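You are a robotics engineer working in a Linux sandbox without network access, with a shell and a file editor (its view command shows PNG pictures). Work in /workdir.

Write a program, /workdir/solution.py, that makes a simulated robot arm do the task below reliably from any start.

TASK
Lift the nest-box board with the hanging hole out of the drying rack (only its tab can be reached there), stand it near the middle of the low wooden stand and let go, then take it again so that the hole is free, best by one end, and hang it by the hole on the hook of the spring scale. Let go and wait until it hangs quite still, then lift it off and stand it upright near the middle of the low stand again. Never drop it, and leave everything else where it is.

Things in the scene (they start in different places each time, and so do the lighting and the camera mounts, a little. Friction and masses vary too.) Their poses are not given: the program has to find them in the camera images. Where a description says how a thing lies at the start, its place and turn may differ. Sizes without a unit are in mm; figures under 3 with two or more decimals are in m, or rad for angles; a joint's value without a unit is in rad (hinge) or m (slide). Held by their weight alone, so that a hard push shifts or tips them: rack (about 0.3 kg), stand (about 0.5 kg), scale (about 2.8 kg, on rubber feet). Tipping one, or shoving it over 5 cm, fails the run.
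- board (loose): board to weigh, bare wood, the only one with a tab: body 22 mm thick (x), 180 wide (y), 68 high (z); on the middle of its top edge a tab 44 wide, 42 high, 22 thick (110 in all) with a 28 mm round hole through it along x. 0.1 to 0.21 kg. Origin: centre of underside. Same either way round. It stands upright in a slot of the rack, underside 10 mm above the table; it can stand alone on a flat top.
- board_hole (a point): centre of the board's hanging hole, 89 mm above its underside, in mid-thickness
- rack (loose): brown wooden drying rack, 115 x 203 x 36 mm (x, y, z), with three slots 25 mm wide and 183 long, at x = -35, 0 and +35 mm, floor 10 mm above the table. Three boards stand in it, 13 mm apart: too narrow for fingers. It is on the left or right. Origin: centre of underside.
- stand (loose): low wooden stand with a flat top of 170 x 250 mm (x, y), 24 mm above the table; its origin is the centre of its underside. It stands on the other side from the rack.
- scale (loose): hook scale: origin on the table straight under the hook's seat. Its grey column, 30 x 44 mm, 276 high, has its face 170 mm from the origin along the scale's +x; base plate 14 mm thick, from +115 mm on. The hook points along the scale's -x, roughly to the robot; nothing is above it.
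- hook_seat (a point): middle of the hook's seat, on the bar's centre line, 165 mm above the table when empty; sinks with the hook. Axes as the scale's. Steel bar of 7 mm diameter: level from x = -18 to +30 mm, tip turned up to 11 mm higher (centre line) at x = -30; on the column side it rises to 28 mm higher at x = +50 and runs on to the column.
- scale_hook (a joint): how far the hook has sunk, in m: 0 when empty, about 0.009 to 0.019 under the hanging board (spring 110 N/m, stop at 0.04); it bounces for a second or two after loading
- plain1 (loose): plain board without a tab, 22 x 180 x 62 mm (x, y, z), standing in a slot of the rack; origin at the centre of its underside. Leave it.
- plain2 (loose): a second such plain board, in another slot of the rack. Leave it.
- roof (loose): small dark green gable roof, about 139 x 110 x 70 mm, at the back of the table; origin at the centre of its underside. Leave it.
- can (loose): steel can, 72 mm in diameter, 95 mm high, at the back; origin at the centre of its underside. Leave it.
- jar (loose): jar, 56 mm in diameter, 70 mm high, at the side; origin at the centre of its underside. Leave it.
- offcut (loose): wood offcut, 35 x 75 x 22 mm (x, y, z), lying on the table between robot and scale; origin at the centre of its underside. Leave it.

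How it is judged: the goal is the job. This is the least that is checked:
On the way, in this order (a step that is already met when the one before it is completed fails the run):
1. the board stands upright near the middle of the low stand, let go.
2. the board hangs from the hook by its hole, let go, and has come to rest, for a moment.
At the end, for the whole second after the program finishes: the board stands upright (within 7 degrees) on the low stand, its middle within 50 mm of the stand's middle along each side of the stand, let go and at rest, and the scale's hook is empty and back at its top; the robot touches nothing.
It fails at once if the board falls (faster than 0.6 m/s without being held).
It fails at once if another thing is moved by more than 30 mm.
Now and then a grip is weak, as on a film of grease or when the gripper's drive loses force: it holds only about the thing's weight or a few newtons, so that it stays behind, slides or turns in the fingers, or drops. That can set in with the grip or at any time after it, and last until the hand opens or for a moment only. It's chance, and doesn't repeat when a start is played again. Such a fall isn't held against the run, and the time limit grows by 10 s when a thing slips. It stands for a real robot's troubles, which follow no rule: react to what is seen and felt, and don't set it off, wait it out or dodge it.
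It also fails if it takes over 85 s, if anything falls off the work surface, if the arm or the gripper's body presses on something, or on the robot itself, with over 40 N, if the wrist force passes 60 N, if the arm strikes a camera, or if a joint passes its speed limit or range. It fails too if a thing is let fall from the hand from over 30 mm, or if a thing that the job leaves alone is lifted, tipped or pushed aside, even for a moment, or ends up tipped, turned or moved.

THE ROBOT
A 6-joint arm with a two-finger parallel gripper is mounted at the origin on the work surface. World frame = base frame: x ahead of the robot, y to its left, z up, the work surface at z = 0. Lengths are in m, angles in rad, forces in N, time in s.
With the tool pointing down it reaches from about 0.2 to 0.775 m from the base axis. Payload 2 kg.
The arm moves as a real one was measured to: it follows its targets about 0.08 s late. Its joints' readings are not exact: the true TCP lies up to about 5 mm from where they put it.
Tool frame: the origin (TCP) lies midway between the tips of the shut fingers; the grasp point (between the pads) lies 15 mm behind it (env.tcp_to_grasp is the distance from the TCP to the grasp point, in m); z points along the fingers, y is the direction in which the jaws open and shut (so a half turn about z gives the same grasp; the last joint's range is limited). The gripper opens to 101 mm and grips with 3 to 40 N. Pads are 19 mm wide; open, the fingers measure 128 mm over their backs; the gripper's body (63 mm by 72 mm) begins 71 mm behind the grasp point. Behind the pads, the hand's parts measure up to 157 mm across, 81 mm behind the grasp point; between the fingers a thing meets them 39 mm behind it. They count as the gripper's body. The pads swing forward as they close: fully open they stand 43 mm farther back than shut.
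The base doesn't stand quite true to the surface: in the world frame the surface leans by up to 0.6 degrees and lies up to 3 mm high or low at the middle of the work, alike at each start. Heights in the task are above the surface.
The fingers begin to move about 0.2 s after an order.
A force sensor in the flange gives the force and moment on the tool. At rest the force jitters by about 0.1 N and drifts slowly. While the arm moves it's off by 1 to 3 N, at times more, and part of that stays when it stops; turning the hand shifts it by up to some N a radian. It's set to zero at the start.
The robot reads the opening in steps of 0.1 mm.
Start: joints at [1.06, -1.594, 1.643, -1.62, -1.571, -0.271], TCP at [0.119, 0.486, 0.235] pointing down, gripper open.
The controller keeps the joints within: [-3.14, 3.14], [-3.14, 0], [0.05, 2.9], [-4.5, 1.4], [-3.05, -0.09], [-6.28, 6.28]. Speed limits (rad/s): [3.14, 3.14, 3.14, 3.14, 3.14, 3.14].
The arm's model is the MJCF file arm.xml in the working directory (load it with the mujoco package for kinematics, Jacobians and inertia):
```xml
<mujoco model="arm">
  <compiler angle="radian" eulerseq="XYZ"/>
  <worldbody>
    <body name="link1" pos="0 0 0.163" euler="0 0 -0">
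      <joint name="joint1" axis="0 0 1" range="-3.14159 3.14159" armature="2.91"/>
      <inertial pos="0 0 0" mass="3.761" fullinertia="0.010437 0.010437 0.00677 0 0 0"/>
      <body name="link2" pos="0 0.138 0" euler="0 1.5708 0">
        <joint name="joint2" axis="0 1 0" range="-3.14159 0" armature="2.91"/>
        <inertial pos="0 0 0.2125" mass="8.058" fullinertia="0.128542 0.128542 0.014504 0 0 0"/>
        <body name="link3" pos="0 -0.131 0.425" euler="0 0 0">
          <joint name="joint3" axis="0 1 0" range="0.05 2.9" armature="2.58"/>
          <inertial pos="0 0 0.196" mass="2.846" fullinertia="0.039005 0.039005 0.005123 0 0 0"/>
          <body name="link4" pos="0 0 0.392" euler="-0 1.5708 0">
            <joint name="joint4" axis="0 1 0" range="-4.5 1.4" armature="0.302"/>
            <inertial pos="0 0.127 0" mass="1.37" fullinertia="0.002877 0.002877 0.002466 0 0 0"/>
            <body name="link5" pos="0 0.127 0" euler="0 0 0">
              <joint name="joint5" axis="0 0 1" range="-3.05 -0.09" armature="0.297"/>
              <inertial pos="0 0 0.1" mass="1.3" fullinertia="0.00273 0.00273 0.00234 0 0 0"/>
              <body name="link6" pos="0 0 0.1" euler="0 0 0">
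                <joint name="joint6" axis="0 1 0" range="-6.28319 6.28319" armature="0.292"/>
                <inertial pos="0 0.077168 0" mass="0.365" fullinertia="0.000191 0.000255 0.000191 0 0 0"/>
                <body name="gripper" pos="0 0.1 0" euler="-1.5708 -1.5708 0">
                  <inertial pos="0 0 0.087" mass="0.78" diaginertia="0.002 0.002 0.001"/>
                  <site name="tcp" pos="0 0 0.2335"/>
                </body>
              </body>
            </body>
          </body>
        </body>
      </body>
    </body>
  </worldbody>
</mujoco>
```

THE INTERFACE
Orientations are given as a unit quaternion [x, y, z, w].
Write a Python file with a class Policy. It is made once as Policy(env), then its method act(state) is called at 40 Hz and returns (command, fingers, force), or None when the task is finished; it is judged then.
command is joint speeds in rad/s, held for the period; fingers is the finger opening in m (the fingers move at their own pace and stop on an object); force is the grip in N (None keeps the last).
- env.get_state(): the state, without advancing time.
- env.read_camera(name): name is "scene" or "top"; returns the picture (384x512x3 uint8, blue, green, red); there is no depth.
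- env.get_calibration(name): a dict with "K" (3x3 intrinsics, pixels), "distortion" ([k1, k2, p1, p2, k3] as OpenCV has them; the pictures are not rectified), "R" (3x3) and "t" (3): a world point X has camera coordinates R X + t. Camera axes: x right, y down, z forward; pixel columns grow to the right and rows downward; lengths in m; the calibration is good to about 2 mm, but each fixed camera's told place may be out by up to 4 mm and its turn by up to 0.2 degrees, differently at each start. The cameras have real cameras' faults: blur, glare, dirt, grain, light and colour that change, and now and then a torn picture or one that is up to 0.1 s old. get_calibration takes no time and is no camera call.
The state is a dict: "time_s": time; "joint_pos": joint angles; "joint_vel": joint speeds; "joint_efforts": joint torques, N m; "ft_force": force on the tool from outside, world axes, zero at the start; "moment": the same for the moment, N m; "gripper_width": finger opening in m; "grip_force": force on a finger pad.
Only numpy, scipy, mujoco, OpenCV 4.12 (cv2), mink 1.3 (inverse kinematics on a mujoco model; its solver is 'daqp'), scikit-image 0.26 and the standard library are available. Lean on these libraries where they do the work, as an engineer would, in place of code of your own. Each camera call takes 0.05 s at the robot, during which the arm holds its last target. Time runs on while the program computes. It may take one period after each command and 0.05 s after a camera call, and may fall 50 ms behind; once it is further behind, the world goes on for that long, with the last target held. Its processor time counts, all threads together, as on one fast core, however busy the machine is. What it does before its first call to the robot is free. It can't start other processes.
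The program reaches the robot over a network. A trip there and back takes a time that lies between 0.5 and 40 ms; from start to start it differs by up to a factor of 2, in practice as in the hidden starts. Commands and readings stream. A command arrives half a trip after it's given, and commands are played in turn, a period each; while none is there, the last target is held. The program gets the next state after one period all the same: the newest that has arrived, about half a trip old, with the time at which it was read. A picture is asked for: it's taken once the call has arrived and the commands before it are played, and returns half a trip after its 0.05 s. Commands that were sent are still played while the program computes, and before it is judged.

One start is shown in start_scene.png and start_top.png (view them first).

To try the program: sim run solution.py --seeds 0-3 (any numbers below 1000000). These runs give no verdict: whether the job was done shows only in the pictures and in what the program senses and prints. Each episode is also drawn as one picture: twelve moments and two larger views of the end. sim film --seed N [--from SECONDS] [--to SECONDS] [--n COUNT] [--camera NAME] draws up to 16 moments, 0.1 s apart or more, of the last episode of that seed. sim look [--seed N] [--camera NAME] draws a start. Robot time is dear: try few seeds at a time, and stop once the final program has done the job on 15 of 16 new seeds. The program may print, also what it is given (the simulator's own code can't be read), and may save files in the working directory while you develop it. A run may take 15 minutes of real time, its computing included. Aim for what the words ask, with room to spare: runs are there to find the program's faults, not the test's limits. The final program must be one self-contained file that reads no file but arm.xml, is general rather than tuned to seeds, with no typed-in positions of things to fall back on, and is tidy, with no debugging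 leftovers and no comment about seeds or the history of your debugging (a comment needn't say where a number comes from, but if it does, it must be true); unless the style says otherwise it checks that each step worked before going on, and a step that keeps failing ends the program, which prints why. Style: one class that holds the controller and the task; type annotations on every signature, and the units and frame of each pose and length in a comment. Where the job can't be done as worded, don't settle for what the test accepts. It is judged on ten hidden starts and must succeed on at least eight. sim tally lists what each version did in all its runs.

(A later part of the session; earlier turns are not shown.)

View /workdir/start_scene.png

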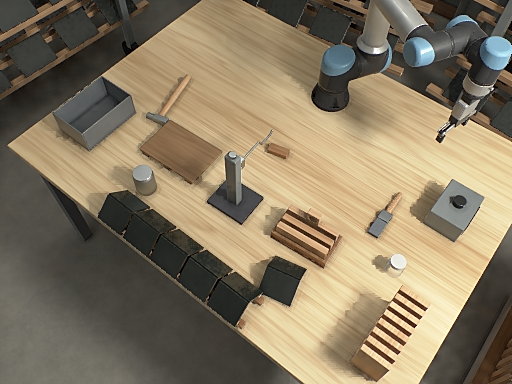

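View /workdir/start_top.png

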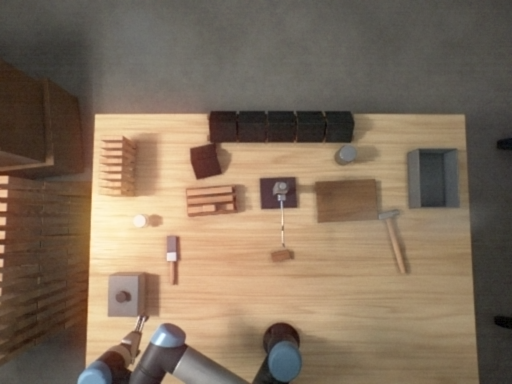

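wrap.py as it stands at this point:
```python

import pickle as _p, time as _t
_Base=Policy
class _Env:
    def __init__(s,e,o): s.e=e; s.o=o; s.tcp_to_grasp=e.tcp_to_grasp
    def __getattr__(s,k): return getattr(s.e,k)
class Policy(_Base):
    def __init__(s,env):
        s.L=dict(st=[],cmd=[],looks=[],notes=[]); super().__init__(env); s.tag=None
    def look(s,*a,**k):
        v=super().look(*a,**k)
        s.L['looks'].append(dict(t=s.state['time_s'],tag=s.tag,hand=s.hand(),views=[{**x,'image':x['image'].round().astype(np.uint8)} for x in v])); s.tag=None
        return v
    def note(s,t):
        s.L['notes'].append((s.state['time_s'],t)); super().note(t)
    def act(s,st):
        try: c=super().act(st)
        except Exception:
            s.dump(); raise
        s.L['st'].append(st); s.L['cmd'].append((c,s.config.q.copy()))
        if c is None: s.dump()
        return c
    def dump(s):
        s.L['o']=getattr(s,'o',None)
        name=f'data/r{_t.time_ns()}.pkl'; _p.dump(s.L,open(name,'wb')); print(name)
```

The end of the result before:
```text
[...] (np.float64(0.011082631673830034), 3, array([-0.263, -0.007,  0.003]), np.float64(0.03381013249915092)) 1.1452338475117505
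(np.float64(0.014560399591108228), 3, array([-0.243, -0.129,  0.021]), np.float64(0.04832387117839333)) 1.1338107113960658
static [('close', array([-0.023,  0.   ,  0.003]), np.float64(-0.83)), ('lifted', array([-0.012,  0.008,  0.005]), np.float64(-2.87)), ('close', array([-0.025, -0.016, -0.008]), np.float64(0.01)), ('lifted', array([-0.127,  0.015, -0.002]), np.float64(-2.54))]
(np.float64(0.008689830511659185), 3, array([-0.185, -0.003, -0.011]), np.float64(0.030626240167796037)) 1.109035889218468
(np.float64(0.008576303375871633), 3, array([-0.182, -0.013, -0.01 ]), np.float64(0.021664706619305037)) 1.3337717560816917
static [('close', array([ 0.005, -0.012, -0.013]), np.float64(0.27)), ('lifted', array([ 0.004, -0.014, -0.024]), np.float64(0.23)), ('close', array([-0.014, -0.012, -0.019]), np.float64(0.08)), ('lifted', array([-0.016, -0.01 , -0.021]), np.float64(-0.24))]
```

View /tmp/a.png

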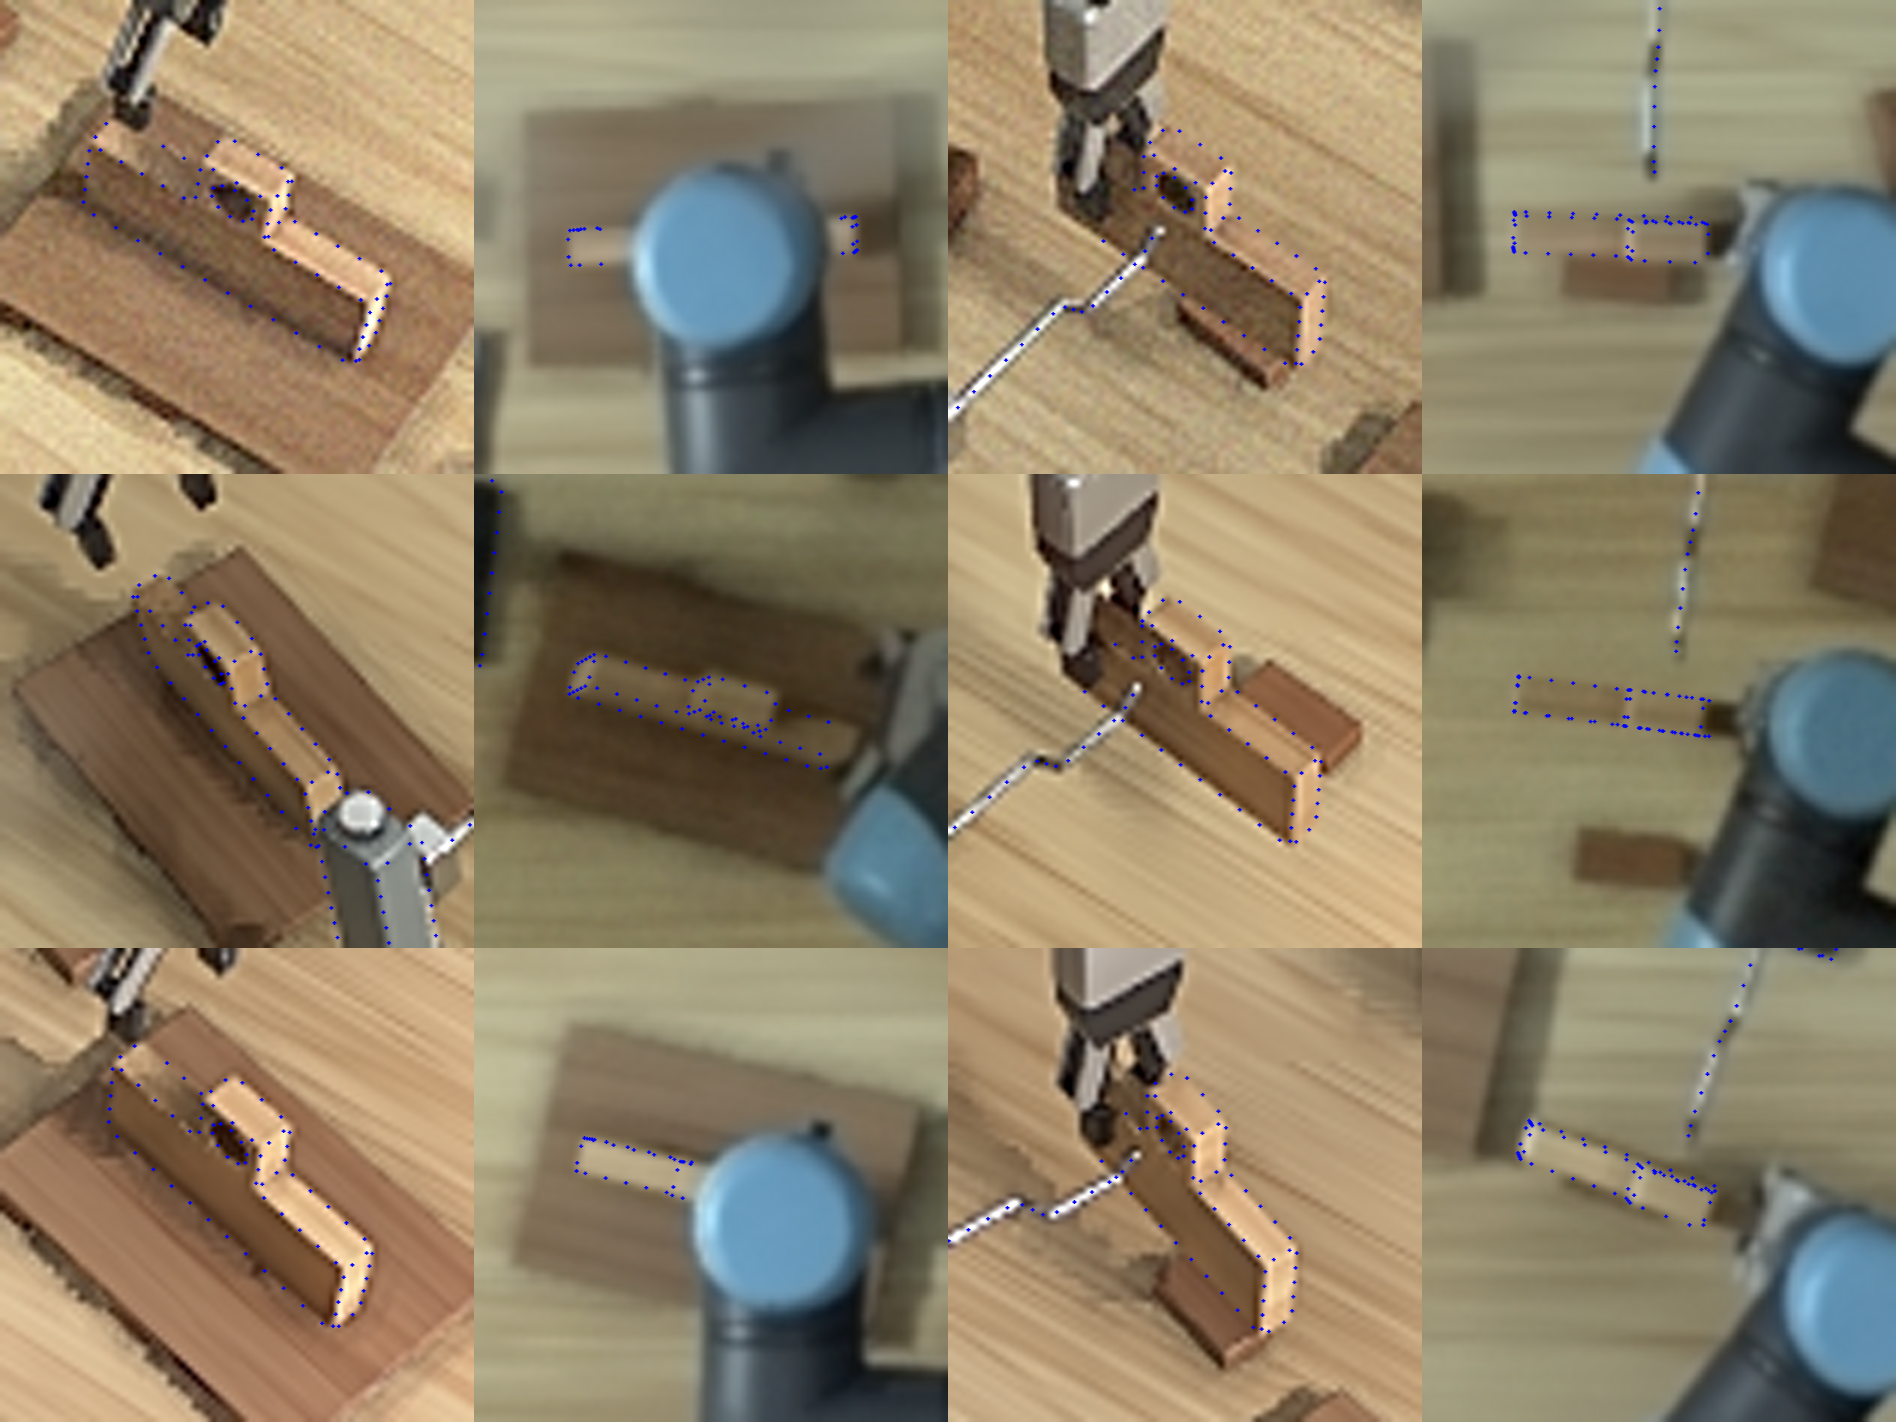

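```bash
cd /workdir; cat > ctl.py <<'E'

def facing_forward(pose: Array) -> Array:
    """The board's world pose, half turned if need be so that its x points ahead (or up, if it lies flat)."""
    x_axis = pose[:3, 0]
    return pose if x_axis[2 if abs(x_axis[2]) > 0.7 else 0] >= 0 else pose @ make_pose(yaw=np.pi)


def lean_of(pose: Array) -> float:
    """Angle (rad) between the pose's z axis and the world's."""
    return float(np.arccos(np.clip(pose[2, 2], -1, 1)))


def raised(pose: Array, height: float) -> Array:
    """The world pose, `height` m higher."""
    return make_pose((0, 0, height)) @ pose


def turned_about(point: Array, angle: float) -> Array:
    """A turn by `angle` (rad) about the x direction through `point` (m), in the point's frame."""
    return make_pose(point, roll=angle) @ make_pose(-point)


def new_edges(view: View, earlier: View) -> Array:
    """Strength of the edges that the earlier view lacks, one image for each of eight directions."""
    layers = []
    slopes = [[cv2.Sobel(cv2.GaussianBlur(each["image"], (0, 0), 0.8), cv2.CV_32F, *order, scale=0.125)
               for order in ((1, 0), (0, 1))] for each in (view, earlier)]
    for angle in np.arange(8) * np.pi / 8:
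        now, before = (cv2.dilate(np.log1p(np.abs(cv2.addWeighted(du, np.cos(angle), dv, np.sin(angle), 0))
                                           .max(axis=2) / 3), np.ones((3, 3))) for du, dv in slopes)
        layers.append(np.clip(now - 0.7 * before, 0, 1))
    return np.array(layers)


def search_board(views: Sequence[View], earlier: Sequence[View], places: Array, count: int) -> list[Array]:
    """World poses in which the board, upright or flat over one of `places` (m, world), best explains new edges."""
    maps = [new_edges(view, before) for view, before in zip(views, earlier)]
    upright, flat = np.eye(4), make_pose((0.045, 0, THICKNESS / 2), pitch=-np.pi / 2)
    poses = []
    for rest, turn in ((upright, 180), (flat, 360)):
        found = []
        for yaw in np.radians(np.arange(0, turn, 7.5)):
            local, score = make_pose(yaw=yaw) @ rest, np.zeros(len(places), np.float32)
            pose = make_pose(places.mean(axis=0)) @ local
            for view, edges in zip(views, maps):
                seen = ~hidden(BOARD["pieces"].mean(axis=1), apply(np.linalg.inv(pose), view["eye"]), BOARD["solids"])
                pieces = BOARD["pieces"][seen][::2]
                du, dv = np.diff(project(view, apply(pose, pieces)), axis=1)[:, 0].T
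                layer = np.rint(np.arctan2(du, -dv) * 8 / np.pi).astype(int) % 8
                points = (apply(local, pieces.mean(axis=1)) @ view["P"][:, :3].T).astype(np.float32)
                origins = (places @ view["P"][:, :3].T + view["P"][:, 3]).astype(np.float32)
                u, v, w = (origins[:, None, axis] + points[:, axis] for axis in range(3))
                index = (layer * edges.shape[1] + (v / w + 0.5).astype(int)) * edges.shape[2] + (u / w + 0.5).astype(int)
                score += edges.take(index, mode="clip").mean(axis=1)
            found.append((score.max(), make_pose(places[score.argmax()]) @ local))
        poses += [pose for _, pose in sorted(found, key=lambda match: -match[0])[:count]]
    return poses


PERIOD = 0.025  # s
# TCP poses in the board's frame (m): fingers down, jaws across its thickness.
DOWN = make_pose(yaw=np.pi / 2, roll=np.pi)
BY_TAB = make_pose((0, 0.006, 0.077)) @ DOWN
BY_END = make_pose((0, -0.065, 0.030)) @ DOWN  # the right end: both cameras then see the tab
# Fingers, knuckles, body and wrist as boxes that hide things (m, tool frame).
HAND = np.array([box((-0.012, 0.012), (-0.030, 0.030), (-0.05, 0.0)),
                 box((-0.020, 0.020), (-0.050, 0.050), (-0.09, -0.05)),
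                 box((-0.035, 0.035), (-0.040, 0.040), (-0.24, -0.09)),
                 box((-0.043, 0.043), (-0.043, 0.043), (-0.39, -0.24))])
OPEN = 0.058  # m
LIGHT_GRIP, FIRM_GRIP = 5.0, 40.0  # N
PAD_LEVER = 0.215  # m from the force sensor to the pads
HAND_INERTIA = 0.21  # N m at the sensor per m/s^2 sideways, measured with the board in hand
TRAVEL_HEIGHT = 0.310  # m, of the TCP in the world: above everything on the table
OVER_RACK, OVER_TABLE = 0.100, 0.050  # m, of the carried board's underside in the world
# Way of the hole's centre over the hook's turned-up tip: (x, z) in m from the empty seat, scale's axes.
BEFORE_HOOK, AT_TIP, ON_TIP = (-0.065, 0.009), (-0.051, 0.009), (-0.034, 0.007)
PAST_TIP, OVER_SEAT = (-0.019, 0.004), (0.003, -0.002)
HOLE_PLAY = HOLE_RADIUS - BAR_RADIUS  # m
SEEN = 0.35  # least edge strength per piece of a believable fit
MAX_SETBACKS = 5


class Policy:
    """Weighs the board: rack, stand, hook, stand. The job is a generator of commands.

    Poses are 4x4 matrices in m, in the world frame as the cameras see it unless said otherwise.
    A step that goes wrong raises RuntimeError; the board is then put down, found and taken anew.
    """

    def __init__(self, env: Any) -> None:
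        cv2.setNumThreads(1)
        self.env = env
        self.model = mujoco.MjModel.from_xml_path("arm.xml")
        self.config = mink.Configuration(self.model)  # the joint targets sent so far
        self.reach = mink.FrameTask("tcp", "site", position_cost=1.0, orientation_cost=0.3)
        self.limits = [mink.ConfigurationLimit(self.model),
                       mink.VelocityLimit(self.model, {f"joint{n}": 2.4 for n in range(1, 7)})]
        self.states: list[dict[str, Any]] = []
        self.moments: list[Array] = []  # N m, tool axes, smoothed, less the hand's inertia
        self.opening, self.grip = OPEN, LIGHT_GRIP  # m, N
        self.offset = np.zeros(3)  # m, world: where the cameras put the TCP minus where the joints do
        self.shifts = np.zeros((len(CAMERAS), 2))  # pixels that make the cameras agree on the hook
        self.first_views: list[View] = []
        self.scale = self.stand = self.rack = self.slot = self.board = np.eye(4)  # m, world
        self.held: Array | None = None  # the board's pose in the tool frame (m), while gripped
        self.place = "rack"  # where the board was last at rest: rack, stand, hook or loose
        self.stood = self.weighed = False
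        self.steps = self.job()

    def act(self, state: dict[str, Any]) -> Command | None:
        """One control period."""
        if not self.states:
            self.config.update(state["joint_pos"])
        self.states.append(state)
        self.moments.append(self.load_moment())
        return next(self.steps, None)

    def note(self, text: str) -> None:
        """Print a line with the time."""
        print(f"{self.states[-1]['time_s']:5.1f} s  {text}")

    # ------------------------------------------------------------------ feeling

    def load_moment(self) -> Array:
        """Recent mean moment (N m, tool axes) without what it takes to accelerate the hand."""
        recent = self.states[-5:]
        jacobian = np.zeros((3, 6))
        mujoco.mj_jacSite(self.model, self.config.data, jacobian, None, self.model.site("tcp").id)
        span = max(recent[-1]["time_s"] - recent[0]["time_s"], PERIOD)
        acceleration = jacobian @ (recent[-1]["joint_vel"] - recent[0]["joint_vel"]) / span
        moment = np.mean([state["moment"] for state in recent], axis=0)
        axes = self.hand()[:3, :3]
        return axes.T @ (moment + HAND_INERTIA * np.cross(axes[:, 2], acceleration))

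    def mean(self, key: str, count: int) -> Array:
        """Mean of a reading over the last `count` periods."""
        return np.mean([state[key] for state in self.states[-count:]], axis=0)

    def pushed(self, force: float, moment: float) -> Callable[[], bool]:
        """A test of whether the load has since changed by `force` (N) or `moment` (N m)."""
        force_now, moment_now = self.mean("ft_force", 6), self.moments[-1]
        return lambda: bool(np.linalg.norm(self.mean("ft_force", 2) - force_now) > force
                            or np.linalg.norm(self.moments[-1] - moment_now) > moment)

    def in_fingers(self) -> bool:
        """Whether something keeps the closed fingers apart."""
        return self.held is not None and self.states[-1]["gripper_width"] > THICKNESS - 0.005

    def gripped(self) -> bool:
        """Whether the fingers press on the board as hard as they should."""
        return self.in_fingers() and self.mean("grip_force", 2) > 0.4 * self.grip

    def slipping(self) -> Callable[[], bool]:
        """A test, for carrying, of whether the grip has failed or the board has swung or hit something."""
        since, bumped = len(self.moments), self.pushed(9.0, 0.6)

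        def test() -> bool:
            usual = np.median(self.moments[max(since - 1, len(self.moments) - 30):], axis=0)
            return not self.gripped() or bumped() or abs(self.moments[-1][1] - usual[1]) > 0.05

        return test

    # ------------------------------------------------------------------ moving

    def hand(self) -> Array:
        """World pose (m) of the TCP's present target."""
        return make_pose(self.offset) @ self.config.get_transform_frame_to_world("tcp", "site").as_matrix()

    def command(self, pose: Array) -> Command:
        """The command that takes the TCP to a nearby world pose (m) in one period."""
        self.reach.set_target(mink.SE3.from_matrix(make_pose(-self.offset) @ pose))
        speeds = mink.solve_ik(self.config, [self.reach], PERIOD, "daqp", damping=1e-5, limits=self.limits)
        self.config.integrate_inplace(speeds, PERIOD)
        return speeds, self.opening, self.grip

    def wait(self, seconds: float) -> Steps:
        """Hold still."""
        for _ in range(round(seconds / PERIOD)):
            yield np.zeros(6), self.opening, self.grip

    def move(self, goals: Sequence[Array], speed: float, stop: Callable[[], bool] | None = None) -> Steps:
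        """Take the TCP through world poses (m) at `speed` (m/s), rounding the corners.

        Brakes as soon as `stop` holds. Returns whether it went all the way.
        """
        poses = np.array([self.hand(), *goals])
        first = Rotation.from_matrix(poses[0, :3, :3])
        knots = np.c_[poses[:, :3, 3], (Rotation.from_matrix(poses[:, :3, :3]) * first.inv()).as_rotvec()]
        change = np.diff(knots, axis=0)
        lengths = np.maximum(np.linalg.norm(change[:, :3], axis=1), 0.3 * np.linalg.norm(change[:, 3:], axis=1))
        ticks = np.r_[0, np.cumsum(lengths + 1e-6)] / speed / PERIOD
        window = np.hanning(int((0.15 + 1.3 * speed) / PERIOD) + 2)[1:-1]
        clock = np.arange(-len(window) + 1, ticks[-1] + len(window))
        path = np.array([np.convolve(np.interp(clock, ticks, column), window / window.sum(), "valid")
                         for column in knots.T])
        last = path.shape[1] - 1
        at, rate, braking = 0.0, 1.0, False
        while at < last:
            braking = braking or (stop is not None and stop())
            rate -= braking * 1.5 * PERIOD / speed
            if rate <= 0:
                break
            at += rate
            point = [np.interp(at, np.arange(last + 1), column) for column in path]
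            pose = make_pose(point[:3])
            pose[:3, :3] = (Rotation.from_rotvec(point[3:]) * first).as_matrix()
            yield self.command(pose)
        return not braking

    def move_board(self, goals: Sequence[Array], speed: float, stop: Callable[[], bool] | None = None) -> Steps:
        """Like move, for world poses (m) of the held board."""
        return (yield from self.move([goal @ np.linalg.inv(self.held) for goal in goals], speed, stop))

    def held_board(self) -> Array:
        """World pose (m) of the board in the hand."""
        return self.hand() @ self.held

    def travel(self, goal: Array) -> Steps:
        """Take the empty hand to a world pose (m): straight if it is near, else over everything."""
        here = self.hand()
        far = np.linalg.norm((goal - here)[:2, 3]) > 0.10
        height = TRAVEL_HEIGHT if far else max(here[2, 3], goal[2, 3])
        way = [raised(pose, height - pose[2, 3]) for pose in (here, goal)]
        if not (yield from self.move([*way, goal], 0.5 if far else 0.2, self.pushed(15.0, 2.0))):
            raise RuntimeError("the hand ran into something")

    def on_hook(self, x: float, z: float) -> Array:
        """World pose of the upright board with its hole at (x, 0, z) m from the empty seat, scale's axes."""
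        return self.scale @ make_pose((x, 0, SEAT_HEIGHT + z - HOLE_HEIGHT))

    def route(self, goal: Array) -> list[Array]:
        """World poses (m) that carry the board to `goal` round the hook's tip, low except by the rack."""
        start = self.held_board()
        ends = apply(np.linalg.inv(self.scale), [start[:3, 3], goal[:3, 3]])
        corners = [ends[0]]
        if ends[0, 1] * ends[1, 1] < 0 or abs(ends[:, 1]).min() < 0.16:
            corners += [(min(x, -0.115), np.clip(y, -0.16, 0.16), z) for x, y, z in ends]
        corners = apply(self.scale, [*corners, ends[1]])
        reached = np.r_[0, np.cumsum(np.linalg.norm(np.diff(corners[:, :2], axis=0), axis=1) + 1e-6)]
        poses = []
        for distance in np.linspace(0, reached[-1], int(reached[-1] / 0.015) + 2):
            x, y = (np.interp(distance, reached, corners[:, axis]) for axis in (0, 1))
            pose = make_pose((x, y, 0), np.interp(distance, [0, reached[-1]], [yaw_of(start), yaw_of(goal)]))
            in_rack = np.linalg.inv(self.rack) @ pose
            gap = (abs(in_rack[:2, 3]) - abs(in_rack[:2, :2]) @ [THICKNESS / 2, HALF_WIDTH] - [0.0575, 0.1015]).max()
            poses.append(raised(pose, max(np.interp(gap, [0.03, 0.08], [OVER_RACK, OVER_TABLE]),
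                                          start[2, 3] - 0.3 * distance,
                                          goal[2, 3] - 0.3 * (reached[-1] - distance))))
        return [*poses, goal]

    # ------------------------------------------------------------------ seeing

    def look(self, count: int = 3) -> list[View]:
        """A view from each camera, of `count` pictures each. The arm should be at rest."""
        return [shifted(make_view(self.env.get_calibration(name), [self.env.read_camera(name) for _ in range(count)]),
                        shift) for name, shift in zip(CAMERAS, self.shifts)]

    def fit_board(self, views: Sequence[View], guesses: Sequence[Array], spread: Sequence[float]) -> tuple[Array, float]:
        """The board's best world pose (m) near any of the guesses, and its edge strength."""
        blockers = [(self.hand(), HAND), (self.scale, SCALE["solids"]), (self.rack, EMPTIED_RACK)]
        fits = [fit_shape(views, BOARD, guess, spread, 0.0, blockers, rounds=2) for guess in guesses]
        pose = max(fits, key=lambda fit: fit[2])[0]
        pose, _, quality = fit_shape(views, BOARD, pose, np.minimum(spread, [0.003] * 3 + [0.03] * 3), 0.0, blockers)
        self.dbg = (pose, quality, sorted(round(f[2], 2) for f in fits)[::-1][:4])
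        return pose, quality

    def survey(self) -> None:
        """Find the rack, the board, the stand and the scale."""
        for _ in range(3):
            views = self.look(5)
            found = locate_fixtures(views)
            unseen = [name for name, (_, _, quality) in found.items() if quality < (0.8 if name == "scale" else SEEN)]
            if not unseen:
                break
        else:
            raise RuntimeError(f"can't find the {' or the '.join(unseen)}")
        self.scale, self.stand, self.rack, self.slot = (found[name][0] for name in ("scale", "stand", "rack", "board"))
        self.board, self.shifts = self.slot, found["scale"][1]
        self.first_views = [shifted(view, shift) for view, shift in zip(views, self.shifts)]

    def see_held(self) -> Steps:
        """Measure how the board sits in the hand. Returns how far it has turned there (rad) and slid (m)."""
        yield from self.wait(0.15)
        if not self.in_fingers():
            raise RuntimeError("the board has left the fingers")
        expected = self.held_board()
        pads = apply(np.linalg.inv(self.held), (0, 0, -self.env.tcp_to_grasp))  # m, board frame
        guesses = [expected @ turned_about(pads, angle) for angle in np.radians([0, 10, -10, -20, -32, -44, -56])]
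        guesses += [raised(guess, -0.016) for guess in guesses[:5]]
        for _ in range(2):
            seen, quality = self.fit_board(self.look(), guesses, (0.003, 0.006, 0.006, 0.06, 0.005, 0.012))
            if quality > SEEN:
                break
        else:
            raise RuntimeError("can't see the board in the hand")
        moved = np.linalg.inv(expected) @ seen
        slide = apply(moved, pads) - pads
        # The jaws fix the board across its thickness, so what is off that way is the arm's error.
        self.offset = self.offset + expected[:3, 0] * slide[0]
        turn = float(np.arctan2(moved[2, 1], moved[1, 1]))
        self.held = self.held @ make_pose((0, *slide[1:])) @ turned_about(pads, turn)
        self.note(f"DBG held q {self.dbg[1]:.2f} {self.dbg[2]} slide {np.round(slide*1e3,1)} turn {np.degrees(turn):.1f}")
        return abs(turn), float(np.linalg.norm(slide[1:]))

    def support_height(self, points: Array) -> Array:
        """Height (m, world) of the stand or the table under world points (m)."""
        return STAND_HEIGHT * (abs(apply(np.linalg.inv(self.stand), points)[..., :2]) < [0.085, 0.125]).all(axis=-1)

    def name_place(self) -> None:
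        """Set self.place from the pose of the board at rest."""
        on_stand = apply(np.linalg.inv(self.stand), self.board[:3, 3]) - [0, 0, STAND_HEIGHT]
        from_seat = apply(np.linalg.inv(self.scale) @ self.board, (0, 0, HOLE_HEIGHT)) - [0, 0, SEAT_HEIGHT]
        if lean_of(self.board) < 0.07 and (abs(on_stand) < [0.03, 0.03, 0.012]).all():
            self.place = "stand"
        elif (abs(from_seat - [0.005, 0, -0.025]) < [0.04, 0.015, 0.025]).all():
            self.place = "hook"
        else:
            self.place = "rack" if np.linalg.norm((self.board - self.slot)[:3, 3]) < 0.015 else "loose"

    def see_resting(self, place: str) -> Steps:
        """Check that the board is where it was let go, in the place named."""
        yield from self.wait(0.1)
        pose, quality = self.fit_board(self.look(), [self.board], (0.005, 0.006, 0.005, 0.03, 0.02, 0.03))
        self.note(f"DBG rest q {quality:.2f} {np.round((np.linalg.inv(self.board)@pose)[:3,3]*1e3,1)} lean {np.degrees(lean_of(pose)):.1f}")
        if quality > SEEN:
            self.board = pose
            self.name_place()
        if quality <= SEEN or self.place != place:
            raise RuntimeError(f"the board isn't seen on the {place}")

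    def find_board(self) -> Steps:
        """Move the hand out of the cameras' way and look for the board all round where it was last."""
        last = self.board[:3, 3]
        aside = last * max(0.32, np.hypot(*last[:2]) - 0.1) / np.hypot(*last[:2])
        aside = apply(make_pose(yaw=-0.45), (*aside[:2], TRAVEL_HEIGHT))
        yield from self.travel(make_pose(aside) @ DOWN)
        yield from self.wait(0.15)
        views = self.look()
        span = np.arange(-0.18, 0.181, 0.0075)
        places = np.array([(last[0] + x, last[1] + y, 0) for x in span for y in span if np.hypot(x, y) < 0.181])
        places[:, 2] = self.support_height(places)
        guesses = search_board(views, self.first_views, places, 4)
        guesses += [self.board] + [self.on_hook(x, -0.025) for x in (-0.01, 0.01)]
        pose, quality = self.fit_board(views, guesses, (0.006, 0.006, 0.006, 0.08, 0.08, 0.08))
        in_slot = [fit_shape(views, rack_shape(x), self.rack, NEARLY, CAMERA_ERROR)[2]
                   for x in (min(SLOTS, key=lambda x: abs(x - (np.linalg.inv(self.rack) @ self.slot)[0, 3])), None)]
        self.note(f"DBG find {self.dbg[1:]} {in_slot} {np.round(pose,3).tolist()}")
        if self.place == "rack" and in_slot[0] > in_slot[1] + 0.02:
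            pose = self.slot
        elif quality <= SEEN:
            raise RuntimeError("can't find the board")
        self.board = facing_forward(pose)
        self.name_place()
        self.note(f"found the board ({self.place})")

    # ------------------------------------------------------------------ handling

    def close(self) -> Steps:
        """Close lightly, give way until the jaws are centred on the board, then grip firmly."""
        yield from self.wait(0.25)
        pose, unloaded = self.hand(), self.mean("moment", 5)
        self.opening = 0.0
        for grip in np.r_[np.full(40, LIGHT_GRIP), np.linspace(LIGHT_GRIP, FIRM_GRIP, 14), np.full(5, FIRM_GRIP)]:
            self.grip = float(grip)
            side_force = -(self.mean("moment", 2) - unloaded) @ pose[:3, 0] / PAD_LEVER  # N, along the jaws
            give = np.sign(side_force) * max(abs(side_force) - 0.15, 0) * (0.005 if grip == LIGHT_GRIP else 0.001)
            pose = pose @ make_pose((0, np.clip(give, -0.012, 0.012) * PERIOD, 0))
            yield self.command(pose)

    def take(self, grasp: Array) -> Steps:
        """Grip the resting board; `grasp` is the TCP's pose (m) in the board's frame."""
        goal = self.board @ grasp
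        self.opening = OPEN
        yield from self.travel(goal @ make_pose((0, 0, -0.055)))
        yield from self.wait(0.1)
        if not (yield from self.move([goal], 0.07, self.pushed(6.0, 0.6))):
            raise RuntimeError("the fingers met something on the way down")
        for _ in range(2):
            yield from self.close()
            self.held = np.linalg.inv(grasp)
            self.note(f"DBG closed {np.round((np.linalg.inv(goal)@self.hand())[:3,3]*1e3,1)} w {self.states[-1]['gripper_width']:.4f} f {self.states[-1]['grip_force']:.1f}")
            if self.gripped():
                return
            self.note("the grip is weak or empty: opening")
            yield from self.open()
        raise RuntimeError("no firm grip on the board")

    def open(self) -> Steps:
        """Let go."""
        if self.held is not None:
            self.board, self.held = self.held_board(), None
        self.opening, self.grip = OPEN, LIGHT_GRIP
        for _ in range(60):
            yield from self.wait(PERIOD)
            if self.states[-1]["gripper_width"] > OPEN - 0.004:
                return
        raise RuntimeError("the fingers don't open")

    def withdraw(self) -> Steps:
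        """Let go and draw the fingers back clear of the board."""
        yield from self.open()
        yield from self.move([self.hand() @ make_pose((0, 0, -0.06))], 0.15)

    def lower(self, height: float) -> Steps:
        """Lower the level board until it rests on something expected `height` m up (world)."""
        board = self.held_board()
        if board[2, 3] > height + 0.012:
            yield from self.move_board([raised(board, height + 0.011 - board[2, 3])], 0.06, self.pushed(4.0, 0.4))
        yield from self.wait(0.15)
        board, unloaded = self.held_board(), self.mean("ft_force", 5)[2]
        # In a weak grip the board slides instead of pushing back, and the move runs to its end.
        arrived = yield from self.move_board([raised(board, height - 0.011 - board[2, 3])], 0.011,
                                             lambda: self.mean("ft_force", 2)[2] > unloaded + 3.5)
        self.note(f"DBG lower arrived {arrived} z {self.held_board()[2,3]:.4f}")
        yield from self.move([raised(self.hand(), 0.0006)], 0.01)

    def carry(self, goal: Array) -> Steps:
        """Carry the board to a world pose (m), stopping to look whenever it may have slipped."""
        for _ in range(4):
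            arrived = yield from self.move_board(self.route(goal), 0.28, self.slipping())
            if not arrived: self.note("DBG suspect")
            turn, slide = yield from self.see_held()
            corners = apply(self.held_board(), [(0, -HALF_WIDTH, 0), (0, HALF_WIDTH, 0)])
            grounded = (corners[:, 2] - self.support_height(corners)).min() < 0.008
            if not self.gripped() or grounded or turn > 0.3 or slide > 0.02:
                raise RuntimeError("the board slipped in the fingers")
            if arrived:
                return
        raise RuntimeError("the board won't sit still in the fingers")

    def stand_up(self) -> Steps:
        """Carry the held board to the middle of the stand, stand it there and let go."""
        yield from self.carry(raised(self.stand, OVER_TABLE))
        yield from self.move_board([raised(self.stand, STAND_HEIGHT + 0.011)], 0.06, self.pushed(4.0, 0.4))
        yield from self.lower(STAND_HEIGHT)
        yield from self.withdraw()
        yield from self.see_resting("stand")
        self.stood = True
        self.note("the board stands on the stand")

    def lift(self, height: float) -> Steps:
        """Raise the gripped board by `height` m."""
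        snagged = self.pushed(7.0, 0.8)
        if not (yield from self.move([raised(self.hand(), height)], 0.09, lambda: snagged() or not self.gripped())):
            raise RuntimeError("the board didn't come along")

    def fetch(self) -> Steps:
        """Take the board by its tab to the stand."""
        if lean_of(self.board) > 0.6:
            raise RuntimeError("the board lies flat")
        yield from self.take(BY_TAB)
        yield from self.lift(OVER_RACK - SLOT_FLOOR if self.place == "rack" else 0.03)
        yield from self.wait(0.1)
        yield from self.stand_up()

    def align(self, x: float, z: float) -> Steps:
        """Bring the held board's hole to (x, 0, z) m from the seat, scale's axes, and confirm it by eye."""
        for _ in range(3):
            if not (yield from self.move_board([self.on_hook(x, z)], 0.04, self.pushed(5.0, 0.4))):
                raise RuntimeError("the board caught on the hook")
            turn, slide = yield from self.see_held()
            if not self.gripped() or turn > 0.06:
                raise RuntimeError("the board slipped in the fingers")
            if slide < 0.003:
                return
        raise RuntimeError("the hole won't line up with the hook")

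    def hang(self) -> Steps:
        """Take the board by its end, thread it on the hook and let go."""
        yield from self.take(BY_END)
        yield from self.lift(0.026)
        turn, slide = yield from self.see_held()
        if turn > 0.06 or slide > 0.015:
            raise RuntimeError("the board sagged in the fingers")
        yield from self.carry(self.on_hook(*BEFORE_HOOK))
        yield from self.align(*BEFORE_HOOK)
        yield from self.wait(0.15)
        slipped, blocked = self.slipping(), self.pushed(5.0, 0.3)
        if not (yield from self.move_board([self.on_hook(*AT_TIP), self.on_hook(*ON_TIP)], 0.025,
                                           lambda: slipped() or blocked())):
            yield from self.move([self.hand() @ make_pose((0, -0.025, 0))], 0.05)
            raise RuntimeError("the hook's tip didn't enter the hole")
        yield from self.seat()
        self.place = "hook"
        yield from self.see_resting("hook")

    def seat(self) -> Steps:
        """With the hook in its hole, bring the board to the seat, let the spring take its weight and let go."""
        here = apply(np.linalg.inv(self.scale), self.held_board()[:3, 3])
        way = [self.on_hook(*point) for point in (PAST_TIP, OVER_SEAT) if point[0] > here[0]]
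        if way and not (yield from self.move_board(way, 0.04, self.pushed(5.0, 0.5))):
            raise RuntimeError("the board caught on the hook")
        yield from self.move_board([self.on_hook(OVER_SEAT[0], -HOLE_PLAY - 0.014)], 0.04, self.pushed(6.0, 0.6))
        yield from self.wait(0.15)
        yield from self.withdraw()

    def wait_until_still(self) -> Steps:
        """Watch the hanging board until it no longer moves."""
        for _ in range(6):
            self.film = [(self.env.get_state()["time_s"], self.env.read_camera("scene")) for _ in range(10)]
            self.L.setdefault("film", []).append((self.board, self.shifts, self.env.get_calibration("scene"), self.film))
            yield from self.wait(0.1)
        yield from self.see_resting("hook")
        self.weighed = True
        self.note("the board hangs still")

    def unhook(self) -> Steps:
        """Take the hanging board by its end, lift it off the hook and stand it on the stand."""
        self.board = make_pose(self.board[:3, 3], yaw_of(self.board))
        yield from self.take(BY_END)
        yield from self.align(*OVER_SEAT)
        yield from self.wait(0.15)
        slipped, blocked = self.slipping(), self.pushed(5.0, 0.3)
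        way = [self.on_hook(*point) for point in (PAST_TIP, ON_TIP, AT_TIP, BEFORE_HOOK)]
        if not (yield from self.move_board(way, 0.04, lambda: slipped() or blocked())):
            raise RuntimeError("the board slipped or caught on the hook")
        yield from self.stand_up()

    def put_down(self) -> Steps:
        """After a setback, leave the board on whatever is under it."""
        if self.in_fingers():
            hole = apply(np.linalg.inv(self.scale) @ self.held_board(), (0, 0, HOLE_HEIGHT))
            if hole[0] > -0.040 and abs(hole[1]) < 0.03 and hole[2] > 0.12:
                yield from self.seat()
                return
            yield from self.level()
            board = self.held_board()
            in_slot = np.linalg.norm((board - self.slot)[:2, 3]) < 0.015
            yield from self.lower(SLOT_FLOOR if in_slot else float(self.support_height(board[:3, 3])))
        yield from self.withdraw()

    def level(self) -> Steps:
        """Ground the low corner of a board that hangs askew, and let it pivot level about that corner."""
        board = self.held_board()
        roll = float(np.arcsin(board[2, 1]))
        if abs(roll) < 0.05:
            return
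        corner = np.array([0, -np.sign(roll) * HALF_WIDTH, 0])  # m, board frame
        point = apply(board, corner)
        gap = max(point[2] - self.support_height(point), 0.0)
        yield from self.move([raised(self.hand(), -gap)], 0.05, self.pushed(3.0, 0.25))
        self.grip = LIGHT_GRIP
        board, hand = self.held_board(), self.hand()
        grasp_point = apply(hand, (0, 0, -self.env.tcp_to_grasp))
        pads = apply(np.linalg.inv(board), grasp_point)
        arc = [board @ turned_about(corner, -roll * share) for share in np.linspace(0.2, 1, 5)]
        yield from self.move([make_pose(apply(pose, pads) - grasp_point) @ hand for pose in arc], 0.06,
                             self.pushed(5.0, 1.0))
        self.held = self.held @ turned_about(pads, -roll)

    # ------------------------------------------------------------------ the job

    def job(self) -> Steps:
        """Do whichever step the board's place calls for, until it has been weighed and stands on the stand."""
        try:
            self.survey()
        except RuntimeError as error:
            self.note(f"giving up: {error}")
            return
        yield from self.wait(0.1)
        setbacks, astray = 0, False
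        while astray or not (self.weighed and self.place == "stand"):
            try:
                if astray:
                    yield from self.put_down()
                    yield from self.find_board()
                    astray = False
                elif self.place == "hook":
                    if not self.weighed:
                        yield from self.wait_until_still()
                    yield from self.unhook()
                elif (self.stood or self.place == "stand") and not self.weighed and lean_of(self.board) < 0.07:
                    self.stood = True
                    yield from self.hang()
                else:
                    yield from self.fetch()
            except RuntimeError as error:
                setbacks, astray = setbacks + 1, True
                if setbacks > MAX_SETBACKS:
                    self.note(f"giving up after {setbacks} setbacks: {error}")
                    return
                self.note(f"setback: {error}")
        self.note("done")
E
sed -i 's/^BOARD, SCALE, STAND = .*/&\nEMPTIED_RACK = rack_shape(None)["solids"][:1]/' vis.py
cat > wrap.py <<'E'

import pickle as _p, time as _t
_Base=Policy
FAULT=None
class Policy(_Base):
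    def __init__(s,env):
        s.L=dict(st=[],cmd=[],looks=[],notes=[],fits=[]); super().__init__(env); s.fault_t=None; s.fault_done=False
    def look(s,*a,**k):
        v=super().look(*a,**k)
        s.L['looks'].append(dict(t=s.states[-1]['time_s'],hand=s.hand(),board=s.board,fits=[],views=[{**x,'image':x['image'].round().astype(np.uint8)} for x in v]))
        return v
    def fit_board(s,views,guesses,*a,**k):
        r=super().fit_board(views,guesses,*a,**k); s.L['looks'][-1]['fits'].append((guesses,r)); return r
    def note(s,t):
        s.L['notes'].append((s.states[-1]['time_s'],t)); super().note(t)
    def act(s,st):
        try: c=super().act(st)
        except Exception:
            s.dump(); raise
        if FAULT and c is not None: c=FAULT(s,st,c)
        s.L['st'].append(st); s.L['cmd'].append((c,s.config.q.copy()))
        if st['time_s']>84 and not s.L.get('late'): s.L['late']=1; s.dump()
        if c is None: s.dump()
        return c
    def dump(s):
        s.L.update(scale=s.scale,stand=s.stand,rack=s.rack,moments=s.moments)
        name=f'data/r{_t.time_ns()}.pkl'; _p.dump(s.L,open(name,'wb')); print(name)
E
mkdir -p old; mv data/r*.pkl old/; cat vis.py ctl.py wrap.py > dev.py; sim run dev.py --seeds 0-2
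```

```text
seed 0: stopped at 85.00 s: out of time (85.0 s, 5.5 s of it while the program computed)
  peaks (forces smoothed over 0.04 s; joint_speed as a share of its limit): {'wrist_N': 23.92, 'joint_speed': 0.59}
  printed:
      7.2 s  DBG closed [-0.   2.4 -0. ] w 0.0212 f 34.4
     11.4 s  DBG held q 0.99 [1.01, 1.0, 0.94, 0.49] slide [-1.5 -8.7  5.2] turn 0.3
     12.8 s  DBG lower arrived False z 0.0332
     14.4 s  DBG rest q 1.00 [ 0.1  0.5 -0.1] lean 0.9
     14.4 s  the board stands on the stand
     18.6 s  DBG closed [ 0.  -0.3 -0. ] w 0.0212 f 34.5
     19.3 s  DBG held q 1.16 [1.15, 1.15, 1.14, 1.13] slide [-2.5 -0.6 -1.6] turn 0.1
     21.7 s  DBG held q 0.79 [0.8, 0.78, 0.76, 0.76] slide [2.1 3.6 5.4] turn -0.7
     22.7 s  DBG held q 0.76 [0.76, 0.76, 0.73, 0.72] slide [-1.3 -1.7 -3.6] turn 0.2
     23.7 s  DBG held q 0.81 [0.82, 0.8, 0.79, 0.79] slide [-0.8  2.9 -1.8] turn 2.5
     24.9 s  DBG held q 0.82 [0.82, 0.81, 0.8, 0.76] slide [ 1.4 -1.   4.4] turn -2.1
     24.9 s  setback: the hole won't line up with the hook
     27.5 s  DBG lower arrived False z 0.0062
     30.6 s  DBG find (0.7580155730247498, [0.76, 0.76, 0.76, 0.75]) [0.6117849349975586, 0.7143666744232178] [[1.0, 0.02, 0.019, 0.425], [-0.02, 1.0, 0.004, -0.016], [-0.019, -0.005, 1.0, 0.005], [0.0, 0.0, 0.0, 1.0]]
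     30.6 s  found the board (loose)
     36.0 s  DBG closed [ 0.   0.3 -0. ] w 0.0212 f 34.0
     36.2 s  setback: the board didn't come along
     37.4 s  DBG lower arrived False z 0.0040
     40.5 s  DBG find (0.7705704569816589, [0.77, 0.77, 0.76, 0.76]) [0.6035736203193665, 0.7041676044464111] [[0.999, 0.031, 0.009, 0.424], [-0.031, 1.0, 0.003, -0.015], [-0.009, -0.003, 1.0, 0.007], [0.0, 0.0, 0.0, 1.0]]
     40.5 s  found the board (loose)
     45.8 s  DBG closed [ 0.  -0.1 -0. ] w 0.0212 f 34.2
     46.0 s  setback: the board didn't come along
     47.0 s  DBG lower arrived False z 0.0059
     50.1 s  DBG find (0.7608166337013245, [0.78, 0.78, 0.77, 0.76]) [0.6049338579177856, 0.7003225088119507] [[0.999, 0.037, 0.008, 0.424], [-0.037, 0.999, 0.007, -0.014], [-0.007, -0.007, 1.0, 0.008], [0.0, 0.0, 0.0, 1.0]]
     50.1 s  found the board (loose)
     55.5 s  DBG closed [ 0.  -0.5 -0. ] w 0.0211 f 34.4
     56.1 s  DBG held q 0.78 [0.78, 0.78, 0.76, 0.75] slide [-1.9 -0.8  0.9] turn -0.6
     57.7 s  DBG held q 0.82 [0.82, 0.82, 0.82, 0.81] slide [ 0.8  1.2 -3.9] turn 2.8
     59.0 s  DBG held q 0.86 [0.87, 0.86, 0.84, 0.84] slide [ 1.2 -0.4  3.7] turn -2.0
     60.1 s  DBG held q 0.76 [0.76, 0.75, 0.75, 0.73] slide [1.  2.5 1.9] turn 0.8
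     61.1 s  DBG held q 0.77 [0.76, 0.75, 0.72, 0.71] slide [-1.7 -2.7 -2.4] turn -0.7
     61.1 s  setback: the hole won't line up with the hook
     63.6 s  DBG lower arrived False z 0.0067
     66.7 s  DBG find (0.7647631764411926, [0.78, 0.77, 0.76, 0.76]) [0.6094844341278076, 0.7123475670814514] [[1.0, 0.029, 0.008, 0.425], [-0.029, 1.0, -0.001, -0.014], [-0.008, 0.0, 1.0, 0.009], [0.0, 0.0, 0.0, 1.0]]
     66.7 s  found the board (loose)
     72.1 s  DBG closed [ 0.  -0.5 -0. ] w 0.0211 f 34.5
     72.8 s  DBG held q 0.79 [0.77, 0.77, 0.77, 0.76] slide [ 0.2 -2.5 -0.9] turn -0.5
     74.4 s  DBG held q 0.76 [0.77, 0.77, 0.77, 0.76] slide [-0.7  3.  -2.4] turn 3.0
     75.6 s  DBG held q 0.81 [0.81, 0.81, 0.8, 0.78] slide [ 1.7 -0.8  4. ] turn -2.1
     76.7 s  DBG held q 0.76 [0.76, 0.75, 0.74, 0.69] slide [-1.3 -0.2 -4.3] turn 0.9
     77.7 s  DBG held q 0.78 [0.79, 0.78, 0.75, 0.74] slide [1.8 1.3 3.2] turn -0.3
     77.7 s  setback: the hole won't line up with the hook
     80.3 s  DBG lower arrived False z 0.0070
     83.4 s  DBG find (0.7649881839752197, [0.77, 0.77, 0.76, 0.76]) [0.6078723073005676, 0.7070018649101257] [[-1.0, -0.025, 0.019, 0.425], [0.025, -1.0, 0.009, -0.013], [0.019, 0.009, 1.0, 0.008], [0.0, 0.0, 0.0, 1.0]]
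     83.4 s  found the board (loose)
    data/r1799224777676934886.pkl
seed 1: ran (50.41 s, 1.67 s of it while the program computed)
  peaks (forces smoothed over 0.04 s; joint_speed as a share of its limit): {'wrist_N': 12.13, 'joint_speed': 0.42}
  printed:
      6.3 s  DBG closed [ 0.   1.8 -0. ] w 0.0211 f 34.9
     10.9 s  DBG held q 1.10 [1.12, 1.1, 1.06, 1.04] slide [3.8 5.3 7.6] turn 0.0
     13.1 s  DBG lower arrived False z 0.0255
     14.6 s  DBG rest q 1.13 [ 0.1 -0.2  2.9] lean 0.7
     14.6 s  the board stands on the stand
     18.8 s  DBG closed [-0.  -0.1 -0. ] w 0.0212 f 34.5
     19.5 s  DBG held q 1.04 [1.04, 1.04, 1.02, 1.02] slide [0.8 0.2 0.1] turn -0.6
     21.9 s  DBG held q 0.82 [0.82, 0.81, 0.81, 0.8] slide [ 2.7 -5.3  3.7] turn -1.1
     22.9 s  DBG held q 0.90 [0.89, 0.88, 0.88, 0.88] slide [-1.6  2.  -2.3] turn 1.7
     24.0 s  DBG held q 0.82 [0.82, 0.82, 0.8, 0.78] slide [-5.2 -2.9 -7. ] turn -1.6
     25.1 s  DBG held q 0.87 [0.88, 0.88, 0.87, 0.87] slide [-2.   1.3 -2. ] turn 1.3
     30.7 s  DBG rest q 0.76 [1.7 2.4 1.8] lean 1.4
     36.0 s  DBG rest q 0.75 [-0.4  0.1 -0.7] lean 1.4
     36.0 s  the board hangs still
     39.7 s  DBG closed [ 0. -0. -0.] w 0.0212 f 35.2
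     40.5 s  DBG held q 0.81 [0.81, 0.81, 0.81, 0.8] slide [ 1.2 -1.2 -1.5] turn 1.0
     45.0 s  DBG held q 1.09 [1.09, 1.08, 1.08, 1.07] slide [5.  5.  5.1] turn -0.4
     47.0 s  DBG lower arrived False z 0.0272
     48.6 s  DBG rest q 1.13 [-1.2  0.8  1.3] lean 0.7
     48.6 s  the board stands on the stand
     48.6 s  done
    data/r1799224750246631721.pkl
seed 2: ran (68.38 s, 2.85 s of it while the program computed)
  peaks (forces smoothed over 0.04 s; joint_speed as a share of its limit): {'wrist_N': 9.53, 'joint_speed': 0.4}
  printed:
      6.4 s  DBG closed [ 0.  -0.1 -0. ] w 0.0211 f 34.6
     11.0 s  DBG held q 0.88 [0.87, 0.86, 0.84, 0.83] slide [-2.3  4.   3.4] turn 0.9
     13.5 s  DBG lower arrived False z 0.0219
     15.0 s  DBG rest q 0.72 [-0.   1.   4.8] lean 0.6
     15.0 s  the board stands on the stand
     19.2 s  DBG closed [-0. -0. -0.] w 0.0212 f 34.6
     19.8 s  DBG held q 0.84 [0.83, 0.82, 0.82, 0.82] slide [1.3 1.  0.4] turn -2.3
     21.0 s  DBG suspect
     21.1 s  DBG held q 0.70 [0.7, 0.7, 0.7, 0.7] slide [-0.2 -0.1 -6.2] turn 3.5
     22.3 s  DBG suspect
     22.4 s  DBG held q 0.80 [0.82, 0.81, 0.8, 0.79] slide [-1.7 -3.5 -3.7] turn -0.9
     23.7 s  DBG suspect
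     23.8 s  DBG held q 0.79 [0.79, 0.78, 0.78, 0.78] slide [0.7 2.3 0.6] turn 1.7
     25.1 s  DBG suspect
     25.2 s  DBG held q 0.84 [0.85, 0.85, 0.82, 0.81] slide [1.1 1.6 4.1] turn -0.7
     25.2 s  setback: the board won't sit still in the fingers
     27.7 s  DBG lower arrived False z 0.0021
     30.8 s  DBG find (0.8276576995849609, [0.83, 0.83, 0.83, 0.82]) [0.6823649406433105, 0.7988284230232239] [[-0.986, -0.164, -0.003, 0.414], [0.164, -0.986, -0.023, -0.072], [0.0, -0.023, 1.0, 0.002], [0.0, 0.0, 0.0, 1.0]]
     30.8 s  found the board (loose)
     36.2 s  DBG closed [ 0.  -0.3 -0. ] w 0.0212 f 34.4
     36.9 s  DBG held q 0.70 [0.72, 0.71, 0.71, 0.65] slide [-1.1  0.5 -1.2] turn -0.2
     38.2 s  DBG suspect
     38.4 s  DBG held q 0.86 [0.86, 0.84, 0.84, 0.83] slide [ 3.5 -1.3  6.2] turn -1.5
     39.6 s  DBG suspect
     39.7 s  DBG held q 0.88 [0.88, 0.88, 0.88, 0.88] slide [-1.  -1.2 -1.7] turn -0.5
     41.3 s  DBG held q 0.95 [0.94, 0.94, 0.93, 0.92] slide [-0.2 -0.4 -0.4] turn -0.4
     42.2 s  DBG held q 0.93 [0.93, 0.92, 0.92, 0.92] slide [-0.5  1.6 -0.9] turn 1.4
     47.7 s  DBG rest q 0.83 [-3.5 -2.4  0.2] lean 1.0
     53.1 s  DBG rest q 0.83 [ 0.1 -0.1  0.1] lean 0.9
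     53.1 s  the board hangs still
     56.8 s  DBG closed [ 0.   0.1 -0. ] w 0.0212 f 34.8
     57.7 s  DBG held q 0.95 [0.94, 0.94, 0.93, 0.93] slide [-2.3 -0.7 -1.5] turn 0.8
     62.5 s  DBG held q 0.84 [0.84, 0.84, 0.83, 0.82] slide [1.  5.8 3.6] turn 1.4
     65.0 s  DBG lower arrived False z 0.0211
     66.5 s  DBG rest q 0.68 [-0.3  0.5  3.8] lean 0.4
     66.5 s  the board stands on the stand
     66.5 s  done
    data/r1799224768873484220.pkl
seed 0 drawn, picture: /workdir/pics/film_23_0.png
seed 1 drawn, picture: /workdir/pics/film_23_1.png
seed 2 drawn, picture: /workdir/pics/film_23_2.png
3 run
```

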